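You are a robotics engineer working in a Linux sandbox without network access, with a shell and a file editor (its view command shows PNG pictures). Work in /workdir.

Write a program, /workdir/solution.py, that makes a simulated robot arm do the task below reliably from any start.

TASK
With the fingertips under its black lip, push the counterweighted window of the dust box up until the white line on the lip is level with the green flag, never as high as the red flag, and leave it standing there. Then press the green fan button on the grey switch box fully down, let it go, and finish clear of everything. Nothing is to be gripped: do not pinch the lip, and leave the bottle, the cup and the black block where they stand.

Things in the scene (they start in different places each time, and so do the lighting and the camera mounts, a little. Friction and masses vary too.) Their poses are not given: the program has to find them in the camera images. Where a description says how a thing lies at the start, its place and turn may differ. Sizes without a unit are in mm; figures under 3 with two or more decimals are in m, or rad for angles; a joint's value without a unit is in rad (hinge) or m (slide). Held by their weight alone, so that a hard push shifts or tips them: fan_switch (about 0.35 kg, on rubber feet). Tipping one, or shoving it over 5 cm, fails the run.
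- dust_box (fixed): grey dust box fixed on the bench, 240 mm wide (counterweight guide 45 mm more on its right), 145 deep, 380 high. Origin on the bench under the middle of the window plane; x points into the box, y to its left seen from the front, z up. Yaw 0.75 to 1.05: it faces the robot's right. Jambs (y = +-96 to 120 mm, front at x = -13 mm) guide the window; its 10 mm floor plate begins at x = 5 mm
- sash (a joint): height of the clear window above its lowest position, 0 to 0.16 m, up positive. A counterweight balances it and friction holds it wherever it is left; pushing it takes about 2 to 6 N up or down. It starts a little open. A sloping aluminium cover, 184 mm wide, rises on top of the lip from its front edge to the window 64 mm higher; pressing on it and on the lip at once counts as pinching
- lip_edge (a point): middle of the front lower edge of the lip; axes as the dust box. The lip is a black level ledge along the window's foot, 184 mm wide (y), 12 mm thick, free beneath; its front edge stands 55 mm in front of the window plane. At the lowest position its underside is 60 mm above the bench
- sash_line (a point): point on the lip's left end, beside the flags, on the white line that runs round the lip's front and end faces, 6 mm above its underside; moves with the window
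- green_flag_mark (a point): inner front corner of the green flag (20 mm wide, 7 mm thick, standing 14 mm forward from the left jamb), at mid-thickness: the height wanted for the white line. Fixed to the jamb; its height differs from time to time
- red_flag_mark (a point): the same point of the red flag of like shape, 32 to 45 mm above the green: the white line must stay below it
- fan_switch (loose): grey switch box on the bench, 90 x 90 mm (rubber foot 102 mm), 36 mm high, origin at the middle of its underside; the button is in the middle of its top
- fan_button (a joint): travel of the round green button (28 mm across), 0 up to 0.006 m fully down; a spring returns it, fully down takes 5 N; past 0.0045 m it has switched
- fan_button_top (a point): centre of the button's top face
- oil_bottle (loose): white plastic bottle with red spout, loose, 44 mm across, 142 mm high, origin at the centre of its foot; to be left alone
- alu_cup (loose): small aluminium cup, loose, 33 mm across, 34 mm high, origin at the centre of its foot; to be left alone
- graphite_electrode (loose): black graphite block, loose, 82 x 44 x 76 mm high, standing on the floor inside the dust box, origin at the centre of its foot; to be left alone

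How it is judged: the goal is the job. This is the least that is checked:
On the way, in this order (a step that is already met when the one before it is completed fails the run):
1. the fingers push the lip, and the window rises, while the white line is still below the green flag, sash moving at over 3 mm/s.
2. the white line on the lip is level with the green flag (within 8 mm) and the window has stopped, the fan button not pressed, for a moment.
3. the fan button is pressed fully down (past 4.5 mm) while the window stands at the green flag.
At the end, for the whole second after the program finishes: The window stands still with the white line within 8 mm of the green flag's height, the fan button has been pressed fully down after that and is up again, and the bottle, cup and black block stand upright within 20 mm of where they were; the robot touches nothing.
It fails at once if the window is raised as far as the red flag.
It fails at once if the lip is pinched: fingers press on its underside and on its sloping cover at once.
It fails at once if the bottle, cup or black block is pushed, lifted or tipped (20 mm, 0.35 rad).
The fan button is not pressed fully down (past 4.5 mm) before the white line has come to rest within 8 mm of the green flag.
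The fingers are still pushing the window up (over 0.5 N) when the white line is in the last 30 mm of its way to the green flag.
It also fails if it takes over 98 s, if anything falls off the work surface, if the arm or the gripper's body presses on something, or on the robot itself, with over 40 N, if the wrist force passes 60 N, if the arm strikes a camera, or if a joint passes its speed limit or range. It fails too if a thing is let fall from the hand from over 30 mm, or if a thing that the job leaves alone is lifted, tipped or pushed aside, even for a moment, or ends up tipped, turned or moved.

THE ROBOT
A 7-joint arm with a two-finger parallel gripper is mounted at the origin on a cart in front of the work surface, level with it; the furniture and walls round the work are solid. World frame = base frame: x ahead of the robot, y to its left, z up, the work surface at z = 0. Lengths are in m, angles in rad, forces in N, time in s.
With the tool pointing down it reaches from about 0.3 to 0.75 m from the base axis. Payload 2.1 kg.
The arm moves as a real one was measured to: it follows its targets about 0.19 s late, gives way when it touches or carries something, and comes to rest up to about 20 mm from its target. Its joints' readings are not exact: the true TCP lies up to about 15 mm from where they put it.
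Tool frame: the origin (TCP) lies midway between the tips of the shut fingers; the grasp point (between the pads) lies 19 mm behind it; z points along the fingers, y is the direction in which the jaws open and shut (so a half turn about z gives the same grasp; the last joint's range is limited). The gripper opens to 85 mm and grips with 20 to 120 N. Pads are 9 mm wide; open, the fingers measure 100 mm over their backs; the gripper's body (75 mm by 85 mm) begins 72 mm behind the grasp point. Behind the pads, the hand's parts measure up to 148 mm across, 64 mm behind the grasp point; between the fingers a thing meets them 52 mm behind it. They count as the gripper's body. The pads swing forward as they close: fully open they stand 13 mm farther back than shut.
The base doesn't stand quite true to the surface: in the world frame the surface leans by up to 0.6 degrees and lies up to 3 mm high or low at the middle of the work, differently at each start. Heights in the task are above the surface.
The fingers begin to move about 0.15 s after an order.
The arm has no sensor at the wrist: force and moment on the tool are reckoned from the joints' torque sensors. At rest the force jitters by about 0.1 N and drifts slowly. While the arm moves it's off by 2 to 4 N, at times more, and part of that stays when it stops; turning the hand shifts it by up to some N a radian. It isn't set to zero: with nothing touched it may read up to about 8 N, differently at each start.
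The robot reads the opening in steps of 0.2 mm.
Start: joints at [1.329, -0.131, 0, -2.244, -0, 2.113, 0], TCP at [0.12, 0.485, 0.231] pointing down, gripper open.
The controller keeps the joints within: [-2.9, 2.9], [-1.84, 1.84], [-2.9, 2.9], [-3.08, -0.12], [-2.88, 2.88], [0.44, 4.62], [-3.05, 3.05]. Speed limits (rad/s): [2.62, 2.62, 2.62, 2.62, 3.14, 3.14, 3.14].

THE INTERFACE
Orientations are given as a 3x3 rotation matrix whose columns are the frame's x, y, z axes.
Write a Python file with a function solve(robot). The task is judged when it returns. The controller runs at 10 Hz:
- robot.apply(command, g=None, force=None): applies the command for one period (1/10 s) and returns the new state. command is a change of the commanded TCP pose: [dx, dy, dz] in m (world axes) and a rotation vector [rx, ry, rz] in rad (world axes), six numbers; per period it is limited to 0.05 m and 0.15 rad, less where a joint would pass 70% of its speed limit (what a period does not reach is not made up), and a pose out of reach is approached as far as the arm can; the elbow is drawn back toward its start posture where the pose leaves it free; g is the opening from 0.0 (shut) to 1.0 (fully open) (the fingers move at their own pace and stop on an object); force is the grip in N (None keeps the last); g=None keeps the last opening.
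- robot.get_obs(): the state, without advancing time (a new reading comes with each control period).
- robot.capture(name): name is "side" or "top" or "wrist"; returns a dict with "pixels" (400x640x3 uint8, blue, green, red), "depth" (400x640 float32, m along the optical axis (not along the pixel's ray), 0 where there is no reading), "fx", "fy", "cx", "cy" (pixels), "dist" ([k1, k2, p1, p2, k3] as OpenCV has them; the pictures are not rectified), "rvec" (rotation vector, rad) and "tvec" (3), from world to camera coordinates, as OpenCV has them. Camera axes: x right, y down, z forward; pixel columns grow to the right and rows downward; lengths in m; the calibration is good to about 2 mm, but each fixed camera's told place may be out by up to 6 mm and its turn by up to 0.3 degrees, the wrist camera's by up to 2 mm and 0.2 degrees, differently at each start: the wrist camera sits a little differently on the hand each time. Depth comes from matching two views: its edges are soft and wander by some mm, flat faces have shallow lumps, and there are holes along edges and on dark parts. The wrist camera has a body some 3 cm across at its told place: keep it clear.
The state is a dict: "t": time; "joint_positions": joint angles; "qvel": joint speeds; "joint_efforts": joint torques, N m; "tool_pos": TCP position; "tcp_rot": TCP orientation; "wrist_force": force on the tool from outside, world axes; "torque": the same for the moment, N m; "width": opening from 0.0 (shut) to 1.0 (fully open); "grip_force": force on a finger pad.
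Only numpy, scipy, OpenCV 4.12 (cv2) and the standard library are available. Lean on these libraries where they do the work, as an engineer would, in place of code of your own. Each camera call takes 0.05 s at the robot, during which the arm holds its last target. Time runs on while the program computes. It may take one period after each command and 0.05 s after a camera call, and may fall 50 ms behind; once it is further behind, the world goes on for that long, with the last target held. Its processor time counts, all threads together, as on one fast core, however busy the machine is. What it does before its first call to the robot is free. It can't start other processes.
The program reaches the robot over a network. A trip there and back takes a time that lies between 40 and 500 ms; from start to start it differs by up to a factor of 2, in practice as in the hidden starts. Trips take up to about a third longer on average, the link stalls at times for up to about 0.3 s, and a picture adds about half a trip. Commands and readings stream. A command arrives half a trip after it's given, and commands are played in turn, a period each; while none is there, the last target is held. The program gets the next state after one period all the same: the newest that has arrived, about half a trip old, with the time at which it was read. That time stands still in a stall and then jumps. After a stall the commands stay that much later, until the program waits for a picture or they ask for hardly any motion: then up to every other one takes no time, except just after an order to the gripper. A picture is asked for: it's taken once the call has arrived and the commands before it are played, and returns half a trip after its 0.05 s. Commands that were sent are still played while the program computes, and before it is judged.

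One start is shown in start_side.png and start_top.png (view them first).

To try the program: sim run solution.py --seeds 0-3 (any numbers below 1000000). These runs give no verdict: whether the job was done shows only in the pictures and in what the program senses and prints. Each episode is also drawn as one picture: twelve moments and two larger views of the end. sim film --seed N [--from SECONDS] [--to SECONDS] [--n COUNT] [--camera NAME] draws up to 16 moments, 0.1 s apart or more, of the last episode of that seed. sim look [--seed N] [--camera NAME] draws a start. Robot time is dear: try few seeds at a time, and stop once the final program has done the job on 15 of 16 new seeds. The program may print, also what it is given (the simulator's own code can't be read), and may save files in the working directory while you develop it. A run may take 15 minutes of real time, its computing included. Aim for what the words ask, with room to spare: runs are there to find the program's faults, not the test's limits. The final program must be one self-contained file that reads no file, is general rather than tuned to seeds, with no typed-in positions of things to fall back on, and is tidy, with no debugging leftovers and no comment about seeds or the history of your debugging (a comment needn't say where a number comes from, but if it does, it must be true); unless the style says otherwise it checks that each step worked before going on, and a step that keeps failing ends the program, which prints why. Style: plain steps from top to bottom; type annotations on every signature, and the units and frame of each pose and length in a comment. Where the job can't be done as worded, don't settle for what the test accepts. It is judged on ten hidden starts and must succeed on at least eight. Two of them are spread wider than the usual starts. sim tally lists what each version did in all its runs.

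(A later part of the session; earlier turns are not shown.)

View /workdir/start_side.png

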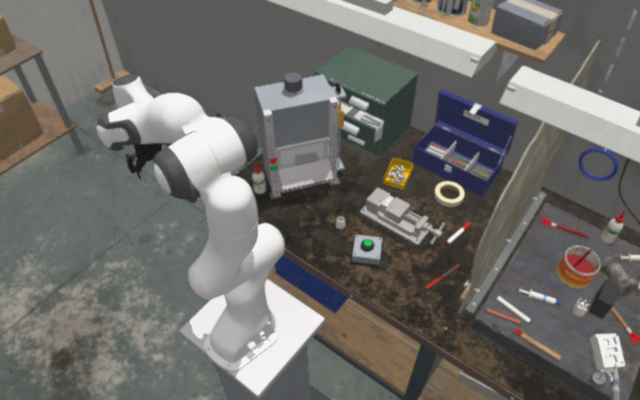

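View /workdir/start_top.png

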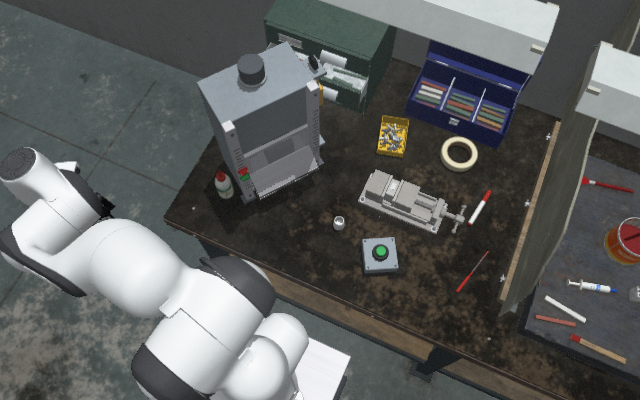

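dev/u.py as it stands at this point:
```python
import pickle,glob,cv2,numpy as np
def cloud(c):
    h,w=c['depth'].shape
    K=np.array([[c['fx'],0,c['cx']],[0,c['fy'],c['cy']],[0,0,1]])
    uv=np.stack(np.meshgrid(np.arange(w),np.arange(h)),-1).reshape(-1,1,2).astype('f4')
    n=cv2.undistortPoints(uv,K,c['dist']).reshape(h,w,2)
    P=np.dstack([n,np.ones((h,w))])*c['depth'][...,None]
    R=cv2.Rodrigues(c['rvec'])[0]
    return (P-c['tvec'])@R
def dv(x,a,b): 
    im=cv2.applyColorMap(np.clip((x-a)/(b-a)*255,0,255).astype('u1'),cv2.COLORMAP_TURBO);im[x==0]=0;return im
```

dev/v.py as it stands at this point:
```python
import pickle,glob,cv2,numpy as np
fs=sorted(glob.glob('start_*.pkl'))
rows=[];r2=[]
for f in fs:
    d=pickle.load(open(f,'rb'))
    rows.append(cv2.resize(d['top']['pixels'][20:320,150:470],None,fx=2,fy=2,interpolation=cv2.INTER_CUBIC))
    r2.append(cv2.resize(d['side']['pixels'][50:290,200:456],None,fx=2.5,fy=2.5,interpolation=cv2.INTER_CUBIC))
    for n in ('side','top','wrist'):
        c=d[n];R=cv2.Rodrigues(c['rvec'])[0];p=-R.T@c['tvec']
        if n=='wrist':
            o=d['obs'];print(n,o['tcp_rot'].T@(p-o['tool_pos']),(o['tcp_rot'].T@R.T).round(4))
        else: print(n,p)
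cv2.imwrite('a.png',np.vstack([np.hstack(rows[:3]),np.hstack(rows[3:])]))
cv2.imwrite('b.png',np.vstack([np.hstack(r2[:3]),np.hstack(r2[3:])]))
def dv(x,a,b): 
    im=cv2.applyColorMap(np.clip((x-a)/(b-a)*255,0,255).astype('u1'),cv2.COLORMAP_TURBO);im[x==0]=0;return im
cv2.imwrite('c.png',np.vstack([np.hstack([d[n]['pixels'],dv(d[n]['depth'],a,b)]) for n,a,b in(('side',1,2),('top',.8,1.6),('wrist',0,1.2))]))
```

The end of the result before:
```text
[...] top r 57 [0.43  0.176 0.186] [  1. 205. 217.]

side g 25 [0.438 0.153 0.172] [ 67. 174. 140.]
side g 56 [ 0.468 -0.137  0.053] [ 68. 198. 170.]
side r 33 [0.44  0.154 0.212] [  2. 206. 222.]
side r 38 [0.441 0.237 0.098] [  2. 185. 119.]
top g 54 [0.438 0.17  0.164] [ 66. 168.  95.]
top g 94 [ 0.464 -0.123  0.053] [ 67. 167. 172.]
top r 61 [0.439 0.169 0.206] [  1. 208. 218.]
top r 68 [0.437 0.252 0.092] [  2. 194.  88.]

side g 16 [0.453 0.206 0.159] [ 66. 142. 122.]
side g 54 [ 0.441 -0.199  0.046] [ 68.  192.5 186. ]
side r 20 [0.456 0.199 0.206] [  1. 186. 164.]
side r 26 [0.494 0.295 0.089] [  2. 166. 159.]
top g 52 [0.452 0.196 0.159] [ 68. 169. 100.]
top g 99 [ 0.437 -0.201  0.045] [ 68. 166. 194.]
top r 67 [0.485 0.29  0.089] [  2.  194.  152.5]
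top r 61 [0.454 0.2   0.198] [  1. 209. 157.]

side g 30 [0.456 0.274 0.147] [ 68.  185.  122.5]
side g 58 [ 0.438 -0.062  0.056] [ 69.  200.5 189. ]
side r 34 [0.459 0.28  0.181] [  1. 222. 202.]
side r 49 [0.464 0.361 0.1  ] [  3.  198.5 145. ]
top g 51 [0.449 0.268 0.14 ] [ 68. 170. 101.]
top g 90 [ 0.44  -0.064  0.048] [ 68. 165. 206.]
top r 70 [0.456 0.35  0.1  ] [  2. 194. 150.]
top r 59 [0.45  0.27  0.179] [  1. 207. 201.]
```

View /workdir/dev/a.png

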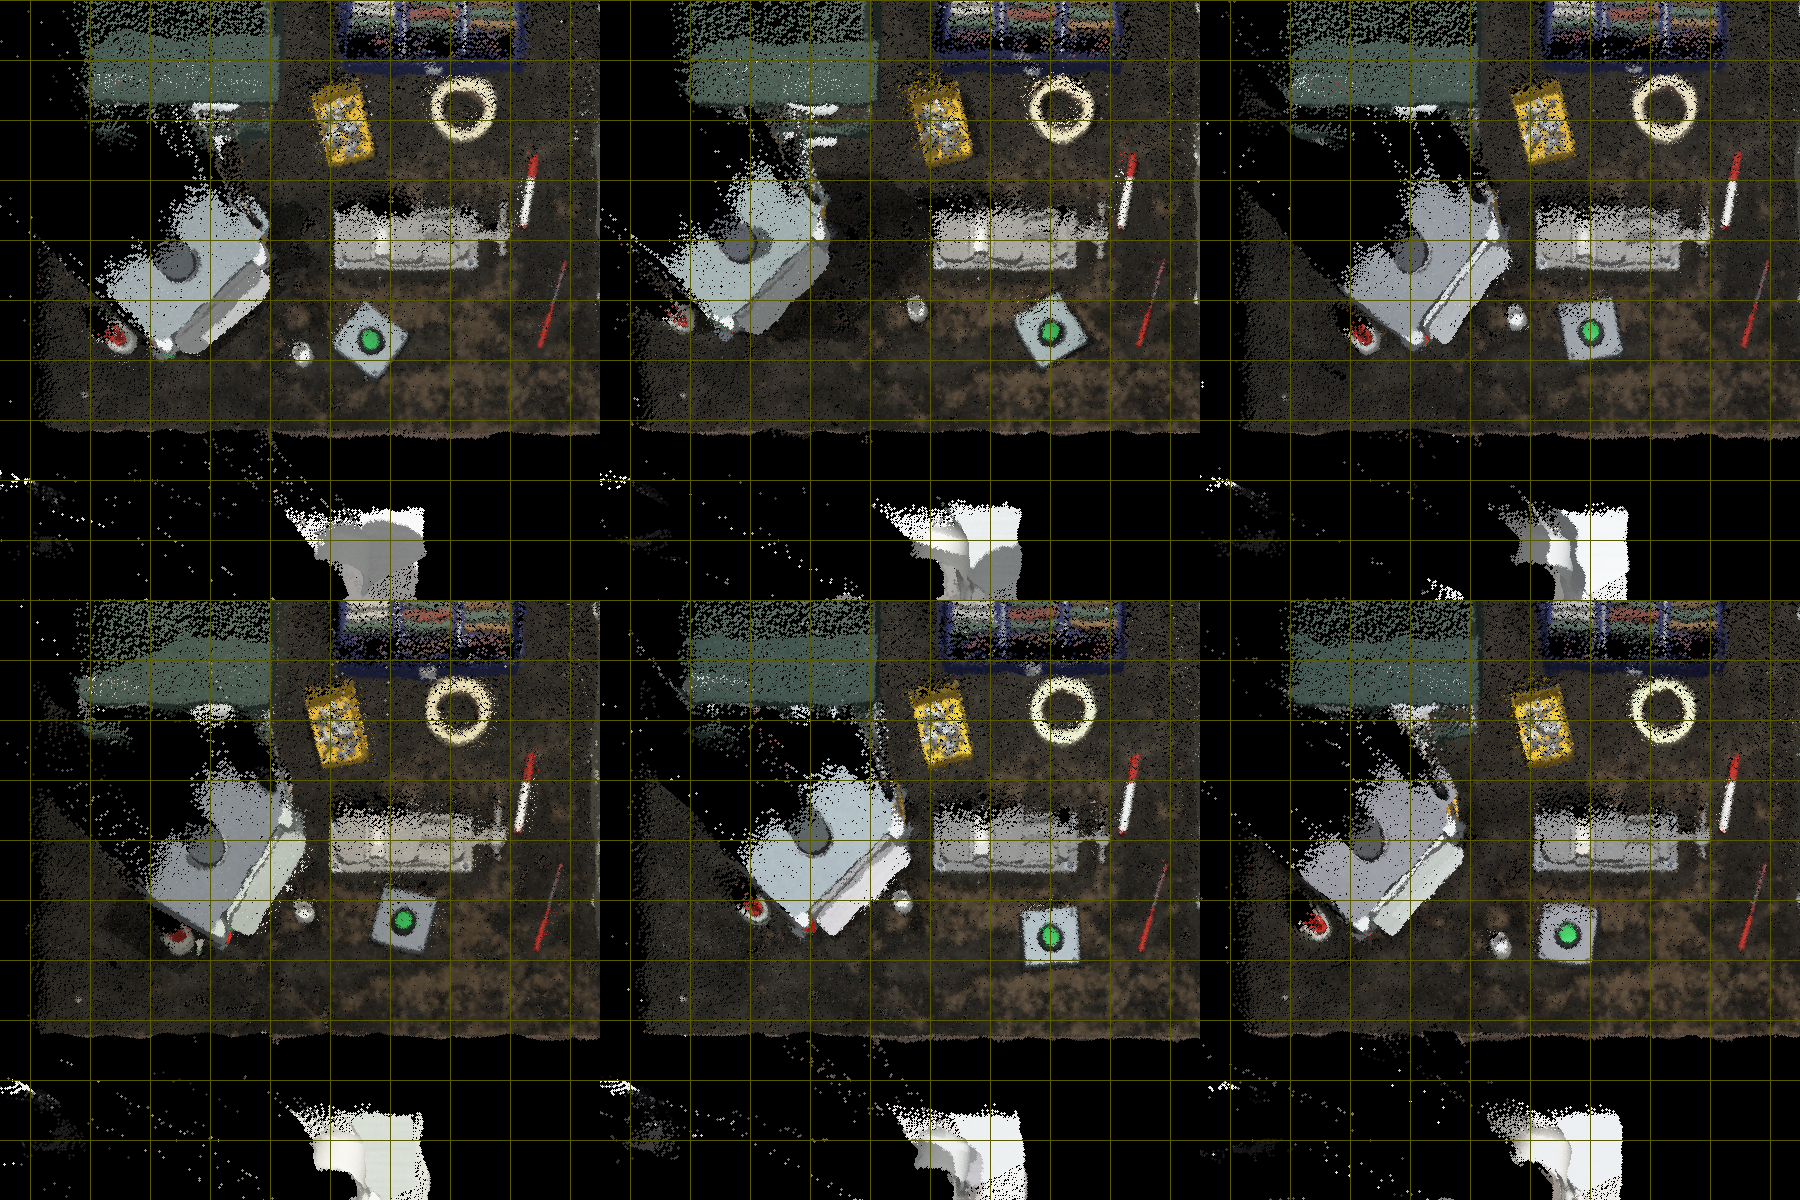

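```bash
cd /workdir/dev; cat > kin.py <<'E'
import numpy as np
from scipy.spatial.transform import Rotation as Ro, Slerp
DH=[(0,.333,0),(0,0,-np.pi/2),(0,.316,np.pi/2),(.0825,0,np.pi/2),(-.0825,.384,-np.pi/2),(0,0,np.pi/2),(.088,0,np.pi/2)]
Q0=np.array([1.329,-.131,0,-2.244,0,2.113,0])
LO=np.array([-2.9,-1.84,-2.9,-3.08,-2.88,.44,-3.05]);HI=np.array([2.9,1.84,2.9,-.12,2.88,4.62,3.05])
L=.107+.1715
def fk(q):
    T=np.eye(4);F=[]
    for (a,d,al),t in zip(DH,q):
        ca,sa,ct,st=np.cos(al),np.sin(al),np.cos(t),np.sin(t)
        T=T@np.array([[ct,-st,0,a],[st*ca,ct*ca,-sa,-sa*d],[st*sa,ct*sa,ca,ca*d],[0,0,0,1]]);F.append(T)
    E=np.eye(4);E[2,3]=L
    return T@E,F
def step(q,p,R,n=6):
    for _ in range(n):
        T,F=fk(q)
        J=np.array([np.r_[np.cross(f[:3,2],T[:3,3]-f[:3,3]),f[:3,2]] for f in F]).T
        e=np.r_[p-T[:3,3],Ro.from_matrix(R@T[:3,:3].T).as_rotvec()]
        Ji=J.T@np.linalg.inv(J@J.T+1e-4*np.eye(6))
        q=np.clip(q+Ji@e+(np.eye(7)-np.linalg.pinv(J)@J)@(Q0-q)*.03,LO,HI)
    return q
def go(q,p,R,n=40):
    T,_=fk(q);s=Slerp([0,1],Ro.from_matrix([T[:3,:3],R]))
    for t in np.linspace(0,1,n): q=step(q,T[:3,3]*(1-t)+p*t,s(t).as_matrix())
    return q
def tool(yaw,pitch,up):
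    z=np.array([np.cos(yaw)*np.cos(pitch),np.sin(yaw)*np.cos(pitch),-np.sin(pitch)])
    y=np.array([np.sin(yaw),-np.cos(yaw),0])*(-1 if up else 1)
    return np.c_[np.cross(y,z),y,z]
if __name__=='__main__':
    np.set_printoptions(precision=2,suppress=True,linewidth=200)
    T,F=fk(np.array([1.3289729,-.1276,0,-2.24318,0,2.11273,0]));print(T.round(4).tolist())
    for up in(0,1):
      for pitch in(20,30,40):
        for yaw,p in((.75,(.48,.22,.065)),(1.05,(.48,.22,.065)),(.75,(.48,.06,.065)),(1.05,(.48,.06,.065))):
            p=np.array(p);q=go(Q0,np.array([.35,.1,.3]),tool(.6,np.pi/2,0))
            if up: q=go(q,np.array([.35,.1,.3]),tool(2.2,np.pi/2,0));q=go(q,np.array([.35,.1,.3]),tool(yaw,np.pi/2,1))
            R=tool(yaw,np.radians(pitch),up)
            q=go(q,p-.1*np.array([np.cos(yaw),np.sin(yaw),-1]),R);q=go(q,p,R)
            T,F=fk(q);print(up,pitch,yaw,p,q,'err %.3f'%np.linalg.norm(T[:3,3]-p),'elbow',F[3][:3,3],'w',F[4][:3,3],F[6][:3,3])
E
python3 kin.py
```

```text
[[0.2395, 0.9709, -0.0007, 0.1197], [0.9709, -0.2395, -0.0028, 0.4854], [-0.0028, 0.0, -1.0, 0.2497], [0.0, 0.0, 0.0, 1.0]]
0 20 0.75 [0.48 0.22 0.07] [ 2.13 -1.38 -2.26 -2.72 -0.46  4.08 -1.27] err 0.000 elbow [ 0.22 -0.24  0.34] w [0.22 0.1  0.14] [0.29 0.04 0.16]
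0 20 1.05 [0.48 0.22 0.07] [ 1.85 -1.41 -2.22 -2.64 -0.7   3.49 -1.25] err 0.000 elbow [ 0.15 -0.29  0.33] w [0.27 0.03 0.13] [ 0.35 -0.01  0.16]
0 20 0.75 [0.48 0.06 0.07] [ 1.42 -1.39 -2.28 -2.75 -0.75  3.47 -1.3 ] err 0.000 elbow [ 0.01 -0.33  0.34] w [ 0.22 -0.06  0.14] [ 0.29 -0.12  0.16]
0 20 1.05 [0.48 0.06 0.07] [ 1.28 -1.49 -2.11 -2.62 -0.56  2.91 -1.54] err 0.000 elbow [-0.02 -0.33  0.32] w [ 0.27 -0.12  0.16] [ 0.35 -0.17  0.16]
0 30 0.75 [0.48 0.22 0.07] [ 2.23 -1.13 -2.18 -2.76 -0.18  4.05 -1.15] err 0.000 elbow [ 0.24 -0.2   0.42] w [0.24 0.1  0.17] [0.3  0.06 0.2 ]
0 30 1.05 [0.48 0.22 0.07] [ 1.98 -1.14 -2.14 -2.69 -0.46  3.54 -1.18] err 0.000 elbow [ 0.19 -0.25  0.42] w [0.28 0.04 0.18] [0.36 0.01 0.2 ]
0 30 0.75 [0.48 0.06 0.07] [ 1.56 -1.12 -2.17 -2.81 -0.51  3.55 -1.23] err 0.000 elbow [ 0.07 -0.31  0.43] w [ 0.24 -0.05  0.18] [ 0.3 -0.1  0.2]
0 30 1.05 [0.48 0.06 0.07] [ 1.39 -1.27 -2.06 -2.65 -0.6   3.   -1.35] err 0.000 elbow [ 0.01 -0.32  0.39] w [ 0.28 -0.12  0.19] [ 0.36 -0.15  0.2 ]
0 40 0.75 [0.48 0.22 0.07] [ 2.31 -0.88 -2.1  -2.76  0.05  3.91 -1.03] err 0.000 elbow [ 0.23 -0.15  0.5 ] w [0.25 0.11 0.21] [0.32 0.07 0.24]
0 40 1.05 [0.48 0.22 0.07] [ 2.09 -0.9  -2.08 -2.7  -0.28  3.5  -1.08] err 0.000 elbow [ 0.2 -0.2  0.5] w [0.29 0.05 0.21] [0.37 0.03 0.24]
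0 40 0.75 [0.48 0.06 0.07] [ 1.67 -0.88 -2.07 -2.82 -0.32  3.53 -1.12] err 0.000 elbow [ 0.1  -0.26  0.5 ] w [ 0.25 -0.04  0.21] [ 0.32 -0.09  0.24]
0 40 1.05 [0.48 0.06 0.07] [ 1.49 -1.04 -2.01 -2.67 -0.58  3.05 -1.18] err 0.000 elbow [ 0.05 -0.3   0.46] w [ 0.29 -0.1   0.22] [ 0.37 -0.13  0.24]
1 20 0.75 [0.48 0.22 0.07] [ 1.53 -1.84 -2.17 -2.47 -2.88  2.83 -2.31] err 0.001 elbow [ 0.06 -0.29  0.2 ] w [ 0.32 -0.02  0.1 ] [0.29 0.04 0.17]
1 20 1.05 [0.48 0.22 0.07] [ 1.8  -1.57 -2.1  -2.22 -2.88  3.25 -2.2 ] err 0.001 elbow [ 0.14 -0.29  0.29] w [ 0.4  -0.06  0.11] [ 0.35 -0.01  0.16]
1 20 0.75 [0.48 0.06 0.07] [ 1.38 -1.55 -2.15 -2.33 -2.88  3.26 -2.27] err 0.001 elbow [ 0.01 -0.32  0.29] w [ 0.32 -0.18  0.11] [ 0.29 -0.12  0.16]
1 20 1.05 [0.48 0.06 0.07] [ 0.9  -1.84 -2.25 -2.56 -1.43  2.53 -3.05] err 0.070 elbow [-0.13 -0.27  0.2 ] w [ 0.23 -0.16  0.1 ] [ 0.31 -0.18  0.15]
1 30 0.75 [0.48 0.22 0.07] [ 1.77 -1.41 -2.01 -2.5  -2.88  2.77 -1.84] err 0.001 elbow [ 0.14 -0.3   0.35] w [ 0.35 -0.01  0.18] [0.31 0.06 0.21]
1 30 1.05 [0.48 0.22 0.07] [ 1.91 -1.31 -2.07 -2.26 -2.82  3.19 -2.03] err 0.000 elbow [ 0.17 -0.27  0.38] w [ 0.42 -0.05  0.17] [0.36 0.01 0.2 ]
1 30 0.75 [0.48 0.06 0.07] [ 1.49 -1.29 -2.07 -2.38 -2.88  3.19 -2.02] err 0.001 elbow [ 0.05 -0.32  0.38] w [ 0.34 -0.18  0.17] [ 0.3 -0.1  0.2]
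1 30 1.05 [0.48 0.06 0.07] [ 1.07 -1.84 -2.08 -2.55 -1.48  2.47 -3.05] err 0.014 elbow [-0.08 -0.29  0.21] w [ 0.28 -0.15  0.15] [ 0.35 -0.15  0.2 ]
1 40 0.75 [0.48 0.22 0.07] [ 1.99 -0.96 -1.96 -2.45 -2.86  2.86 -1.46] err 0.000 elbow [ 0.18 -0.22  0.49] w [0.39 0.01 0.25] [0.32 0.07 0.24]
1 40 1.05 [0.48 0.22 0.07] [ 2.04 -1.05 -2.1  -2.29 -2.51  3.19 -2.12] err 0.000 elbow [ 0.2  -0.23  0.46] w [ 0.42 -0.03  0.21] [0.37 0.03 0.24]
1 40 0.75 [0.48 0.06 0.07] [ 1.61 -1.03 -2.06 -2.4  -2.68  3.18 -2.  ] err 0.000 elbow [ 0.08 -0.29  0.46] w [ 0.36 -0.16  0.22] [ 0.32 -0.09  0.24]
1 40 1.05 [0.48 0.06 0.07] [ 1.22 -1.7  -1.96 -2.55 -1.51  2.46 -3.05] err 0.000 elbow [-0.04 -0.32  0.26] w [ 0.31 -0.14  0.19] [ 0.37 -0.12  0.24]
```

```bash
cd /workdir/dev; sed -i 's/L=.107+.1715/L=.107+.1914/' kin.py; cat > v3.py <<'E'
from u import *
np.set_printoptions(precision=3,suppress=True)
ims=[]
for f in sorted(glob.glob('start_*.pkl')):
    d=pickle.load(open(f,'rb'))
    row=[]
    for n in('side','top'):
        c=d[n];P=cloud(c);ok=c['depth']>0
        z=P[...,2]
        m=ok&(P[...,0]>.3)&(P[...,0]<.75)&(abs(P[...,1]-.2)<.3)
        t=m&(abs(z-.38)<.015)
        r=cv2.minAreaRect(P[t][:,:2].astype('f4'))
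        fr=m&(z>.27)&(z<.35)
        p=P[fr][:,:2]
        tb=ok&(abs(z)<.02)&(P[...,0]>.3)&(P[...,0]<.75)&(abs(P[...,1])<.4)
        A=np.c_[P[tb][:,0]-.5,P[tb][:,1],np.ones(tb.sum())];k=np.linalg.lstsq(A,z[tb])[0]
        print(n,np.median(z[t]),np.array(r[0]),np.array(r[1]),round(np.radians(r[2]),3),'table',k,np.std(A@k-z[tb]).round(4))
        im=np.zeros((400,400,3),'u1')
        for pts,col in((P[t],(0,120,0)),(P[fr],(255,255,255)),(P[m&(abs(z-.034)<.012)],(0,0,255))):
            u=((.45-pts[:,1])*800).astype(int);v=((.8-pts[:,0])*800).astype(int);g=(u>=0)&(u<400)&(v>=0)&(v<400);im[v[g],u[g]]=col
        row.append(im)
    ims.append(np.hstack(row))
cv2.imwrite('a.png',np.vstack([np.hstack(ims[i:i+2]) for i in(0,2,4)]))
E
python3 v3.py
```

View /workdir/dev/a.png

```text
side 0.37086654778472516 [0.555 0.237] [0.143 0.249] 0.763 table [ 0.007  0.011 -0.008] 0.0079
top 0.387577127160584 [0.566 0.227] [0.172 0.275] 0.744 table [0.002 0.008 0.01 ] 0.0041
side 0.37763687369962806 [0.56  0.321] [0.216 0.345] 1.14 table [ 0.012  0.014 -0.006] 0.0069
top 0.38963666758710114 [0.603 0.296] [0.171 0.271] 0.795 table [0.005 0.009 0.011] 0.0041
side 0.37953446828018483 [0.52  0.195] [0.182 0.385] 1.085 table [0.023 0.001 0.005] 0.0056
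top 0.376107823259014 [0.574 0.171] [0.163 0.271] 0.941 table [ 0.017 -0.001 -0.003] 0.0056
side 0.37949886108019604 [0.592 0.165] [0.157 0.268] 1.049 table [0.    0.004 0.004] 0.0057
top 0.37631175127525496 [0.588 0.179] [0.159 0.275] 1.014 table [-0.004  0.004 -0.002] 0.0055
side 0.3780167152220834 [0.53 0.25] [0.167 0.474] 0.754 table [0.005 0.006 0.002] 0.0063
top 0.37160203842140915 [0.6  0.17] [0.162 0.265] 0.759 table [ 0.004 -0.001 -0.006] 0.0063
side 0.3839277662287002 [0.528 0.308] [0.17  0.449] 0.819 table [0.01  0.013 0.005] 0.0057
top 0.37731339079863724 [0.6   0.244] [0.162 0.273] 0.824 table [ 0.007  0.009 -0.001] 0.0054
```

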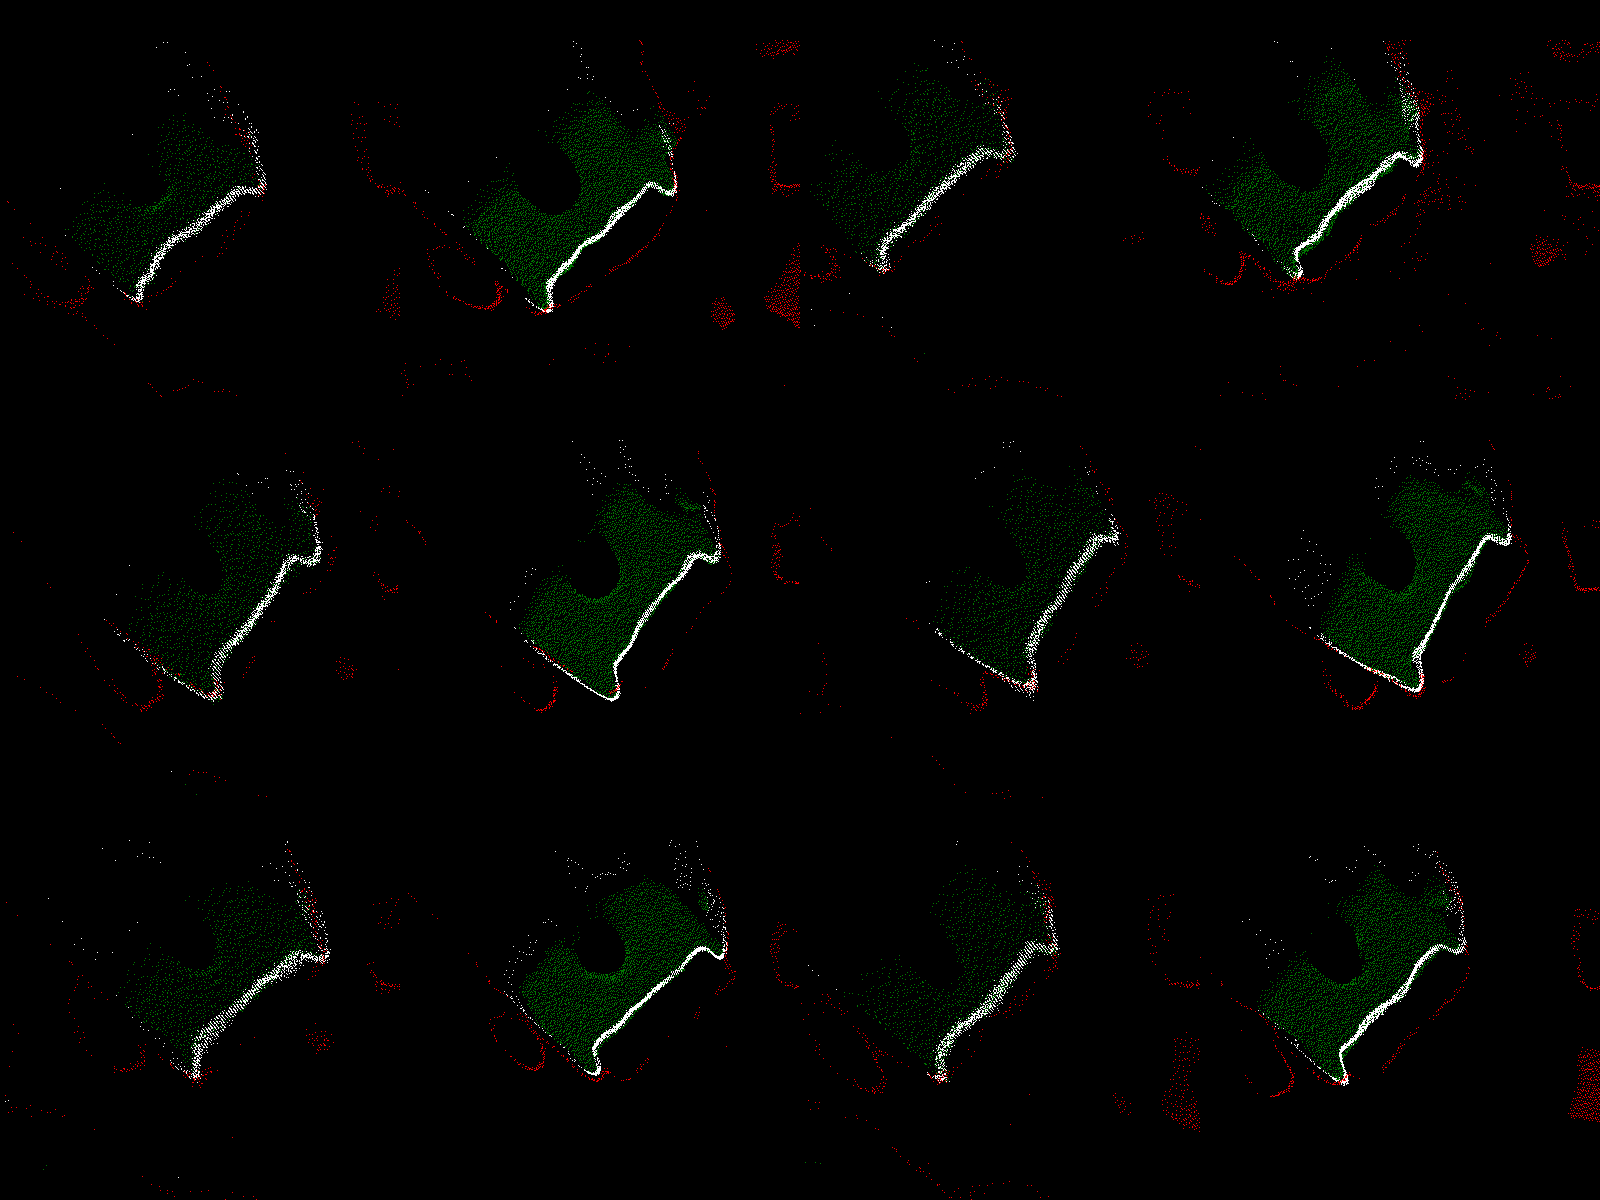

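```bash
cd /workdir/dev; cat > lib.py <<'E'
import cv2, numpy as np, pickle
from scipy.spatial.transform import Rotation
UP=np.array([0,0,1.])
class View:
    def __init__(s,c):
        s.raw=c;s.bgr=c['pixels'];s.depth=c['depth'];s.hsv=cv2.cvtColor(s.bgr,cv2.COLOR_BGR2HSV)
        s.K=np.array([[c['fx'],0,c['cx']],[0,c['fy'],c['cy']],[0,0,1]]);s.dist=np.asarray(c['dist'],float)
        s.rvec=np.asarray(c['rvec'],float);s.tvec=np.asarray(c['tvec'],float)
        s.R=cv2.Rodrigues(s.rvec)[0];s.eye=-s.R.T@s.tvec
    def rays(s,uv):
        n=cv2.undistortPoints(np.asarray(uv,float).reshape(-1,1,2),s.K,s.dist).reshape(-1,2)
        return np.c_[n,np.ones(len(n))]@s.R
    def points(s,mask):
        v,u=np.nonzero(mask&(s.depth>0))
        if len(u)==0: return np.zeros((0,3))
        return s.eye+s.rays(np.c_[u,v])*s.depth[v,u,None]
    def project(s,p):
        return cv2.projectPoints(np.asarray(p,float).reshape(-1,3),s.rvec,s.tvec,s.K,s.dist)[0].reshape(-1,2)
    def blobs(s,col,amin):
        h,sa,v=cv2.split(s.hsv)
        m=((h>=55)&(h<=82)&(sa>110)&(v>45)) if col=='g' else (((h<=7)|(h>=172))&(sa>140)&(v>55))
        N,l,st,ce=cv2.connectedComponentsWithStats(m.astype('u1'))
        out=[]
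        for i in range(1,N):
            if st[i,4]>=amin:
                p=s.points(l==i)
                if len(p)>=3: out.append((np.median(p,0),l==i))
        return out
def coarse(v):
    G=v.blobs('g',10);Rd=v.blobs('r',10)
    flag=[g for g,_ in G for r,_ in Rd if np.linalg.norm((r-g)[:2])<.025 and .015<r[2]-g[2]<.07 and .08<g[2]<.26][0]
    P=v.points(np.ones(v.depth.shape,bool))
    p=P[(P[:,2]>.27)&(P[:,2]<.35)][:,:2]-flag[:2]
    yaw=.9
    for band in(.07,.03,.015):
        x=p@[np.cos(yaw),np.sin(yaw)];y=p@[-np.sin(yaw),np.cos(yaw)]
        k=(y<-.03)&(y>-.18)&(abs(x-.03)<.08)
        k&=abs(x-np.median(x[k]))<band
        yaw-=np.arctan(np.polyfit(y[k],x[k],1)[0])
    A=Rotation.from_euler('z',yaw).as_matrix()
    o=flag-A@[-.02,.106,0];o[2]=0
    b=[g for g,m in G if .02<g[2]<.085 and m.sum()>30 and np.linalg.norm(g)<.8]
    return o,yaw,flag[2],b
def tool(yaw,pitch):
    z=np.array([np.cos(yaw)*np.cos(pitch),np.sin(yaw)*np.cos(pitch),-np.sin(pitch)])
    y=np.array([np.sin(yaw),-np.cos(yaw),0])
    return np.c_[np.cross(y,z),y,z]
class Arm:
    def __init__(s,robot):
        s.r=robot;s.o=robot.get_obs();s.p=s.o['tool_pos'].copy();s.R=Rotation.from_matrix(s.o['tcp_rot']);s.log=[]
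    def step(s,dp=np.zeros(3),dr=np.zeros(3)):
        s.o=s.r.apply(np.r_[dp,dr],0.,40.);s.p=s.p+dp;s.R=Rotation.from_rotvec(dr)*s.R
        s.log.append(dict(s.o,cp=s.p,cR=s.R.as_matrix()))
    def glide(s,dp,dr,v=.2,w=.7):
        n=int(max(2,np.ceil(15*max(np.linalg.norm(dp)/v,np.linalg.norm(dr)/w))))
        t=np.linspace(0,1,n+1)
        for k in np.diff(3*t*t-2*t**3): s.step(dp*k,dr*k)
    def wait(s,n):
        for _ in range(n): s.step()
    def to(s,p,R,v=.2,w=.7):
        s.glide(p-s.p,(Rotation.from_matrix(R)*s.R.inv()).as_rotvec(),v,w)
    def err(s,p,R): return p-s.o['tool_pos'],Rotation.from_matrix(R@s.o['tcp_rot'].T).as_rotvec()
E
cat > t1.py <<'E'
from lib import *
import glob
for f in sorted(glob.glob('start_*.pkl')):
    d=pickle.load(open(f,'rb'))
    for n in('top','side'): print(n,coarse(View(d[n])))
E
python3 t1.py
cat lib.py - > probe1.py <<'E'
def solve(robot):
    np.set_printoptions(precision=3,suppress=True,linewidth=200)
    a=Arm(robot);top=robot.capture('top');o,yaw,fz,b=coarse(View(top));print(o,yaw,fz,b)
    A=Rotation.from_euler('z',yaw).as_matrix();pics=[]
    def st(p,R,n,fix=0):
        a.to(p,R);a.wait(10);print(n,a.o['t'],a.o['joint_positions'],*a.err(p,R),a.o['wrist_force'])
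        for i in range(fix):
            a.glide(*a.err(p,R));a.wait(10);print('  fix',*a.err(p,R),a.o['wrist_force'])
        pics.append((robot.capture('wrist'),a.o))
    st(np.array([.15,.45,.52]),tool(1.2,np.pi/2),'up')
    st(np.array([.36,.28,.52]),tool(.9,np.pi/2),'mid')
    st(o+A@[-.2,.02,.5],tool(yaw,1.3),'over')
    st(o+A@[-.16,.03,.25],tool(yaw,.8),'down')
    st(o+A@[-.13,.03,.16],tool(yaw,.6),'view',2)
    st(o+A@[-.10,.03,.11],tool(yaw,.6),'view2',2)
    pickle.dump(dict(top=top,pics=pics,log=a.log,box=(o,yaw,fz,b)),open('/workdir/dev/p1_%d.pkl'%(o[1]*1000),'wb'))
E
sim run probe1.py --seeds 4; ls . ../pics
```

```text
top (array([0.49896757, 0.20008552, 0.        ]), np.float64(0.7565921499526963), np.float64(0.162411948209219), [array([ 0.43176316, -0.06852082,  0.05877397])])
side (array([0.51022793, 0.21901023, 0.        ]), np.float64(0.727458623333163), np.float64(0.13289774754071693), [array([ 0.42777028, -0.06207787,  0.04027917])])
top (array([0.54350563, 0.27045377, 0.        ]), np.float64(0.7895851799401624), np.float64(0.13191120048130545), [array([ 0.44606784, -0.20210415,  0.06206592])])
side (array([0.55439503, 0.29000534, 0.        ]), np.float64(0.7737068885614348), np.float64(0.12489306466764483), [array([ 0.45091202, -0.19315859,  0.04814075])])
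top (array([0.52716013, 0.12855558, 0.        ]), np.float64(0.9433349623718718), np.float64(0.15032732805265803), [array([ 0.44563035, -0.1014412 ,  0.04696087])])
side (array([0.52582496, 0.12600207, 0.        ]), np.float64(0.9272988663669103), np.float64(0.1522701174213339), [array([ 0.44309827, -0.10328936,  0.05125199])])
top (array([0.54027637, 0.13578729, 0.        ]), np.float64(1.058463159003727), np.float64(0.16421468878244894), [array([ 0.46377672, -0.12275526,  0.05260287])])
side (array([0.540622 , 0.1152733, 0.       ]), np.float64(1.0294207229247685), np.float64(0.17218997295482552), [array([ 0.46745179, -0.13722936,  0.05187442])])
top (array([0.53826395, 0.13192462, 0.        ]), np.float64(0.738701062282702), np.float64(0.1589606801870469), [array([ 0.43679538, -0.20123488,  0.04459531])])
side (array([0.53882808, 0.14038082, 0.        ]), np.float64(0.7333121595720578), np.float64(0.15855982717340134), [array([ 0.44073051, -0.19892517,  0.04569425])])
top (array([0.53941803, 0.21109549, 0.        ]), np.float64(0.8215390113451563), np.float64(0.13938394606682813), [array([ 0.43999001, -0.06361167,  0.04769678])])
side (array([0.54689109, 0.21587515, 0.        ]), np.float64(0.8190974320518845), np.float64(0.1463766007492986), [array([ 0.43708452, -0.06206455,  0.05547185])])
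seed 4: ran (25.13 s)
  peaks (forces smoothed over 0.04 s; joint_speed as a share of its limit): {'wrist_N': 3.16, 'joint_speed': 0.65}
  printed:
    [0.54  0.134 0.   ] 0.745742678116461 0.15908346466279166 [array([ 0.436, -0.201,  0.047])]
    up 3.6167 [ 1.277 -0.187 -0.021 -1.567  0.     1.399  0.033] [ 0.002 -0.004  0.004] [-0.019  0.002 -0.023] [-2.065 -0.891 -0.548]
    mid 7.1833 [ 0.897 -0.242 -0.189 -1.607 -0.043  1.378 -0.183] [ 0.001 -0.002  0.001] [-0.007  0.004  0.012] [-1.945  0.523 -0.359]
    over 10.75 [ 0.323 -0.704 -0.267 -2.078 -0.011  1.594 -0.638] [ 0.005  0.002 -0.002] [ 0.001 -0.017  0.007] [-3.201  1.117 -1.31 ]
    down 14.1083 [ 0.268 -0.908 -0.475 -3.026  0.431  2.644 -1.206] [0.003 0.    0.002] [-0.004 -0.023 -0.001] [-2.533  0.184 -1.194]
    view 16.4083 [ 1.002 -0.992 -1.216 -3.053  0.923  3.275 -1.99 ] [ 0.003 -0.003  0.003] [-0.008 -0.017 -0.006] [-4.288 -0.164 -3.622]
      fix [0.001 0.001 0.001] [ 0.003 -0.004  0.003] [-3.588  1.131 -2.906]
      fix [ 0.     0.001 -0.001] [0.001 0.001 0.002] [-3.19  -0.2   -3.486]
    view2 20.8083 [ 1.343 -1.222 -1.575 -2.976  0.777  3.584 -2.077] [ 0.003 -0.003  0.002] [-0.011 -0.021 -0.003] [-3.566  0.782 -2.479]
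      fix [-0.001  0.001 -0.   ] [ 0.005 -0.002 -0.   ] [-4.274  2.294 -1.746]
      fix [-0.001  0.001 -0.   ] [-0.001  0.001  0.001] [-3.675  1.215 -2.1  ]
seed 4 drawn, picture: /workdir/dev/pics/film_7_4.png
1 run
.:
a.png
b.png
c.png
kin.py
lib.py
p1_133.pkl
pics
probe0.py
probe1.py
start_1799212779847296862.pkl
start_1799212780040583863.pkl
start_1799212780136874459.pkl
start_1799212780410465743.pkl
start_1799212791987565395.pkl
start_1799212792122088558.pkl
t1.py
u.py
v.py
v2.py
v3.py

../pics:
```

View /workdir/dev/pics/film_7_4.png

```bash
cd /workdir/dev; cat > v4.py <<'E'
from u import *
import sys
d=pickle.load(open(sys.argv[1],'rb'))
cv2.imwrite('a.png',np.vstack([np.hstack([c['pixels'],dv(c['depth'],.05,.5)]) for c,o in d['pics'][-4:]]))
E
python3 v4.py p1_133.pkl
```

View /workdir/dev/a.png

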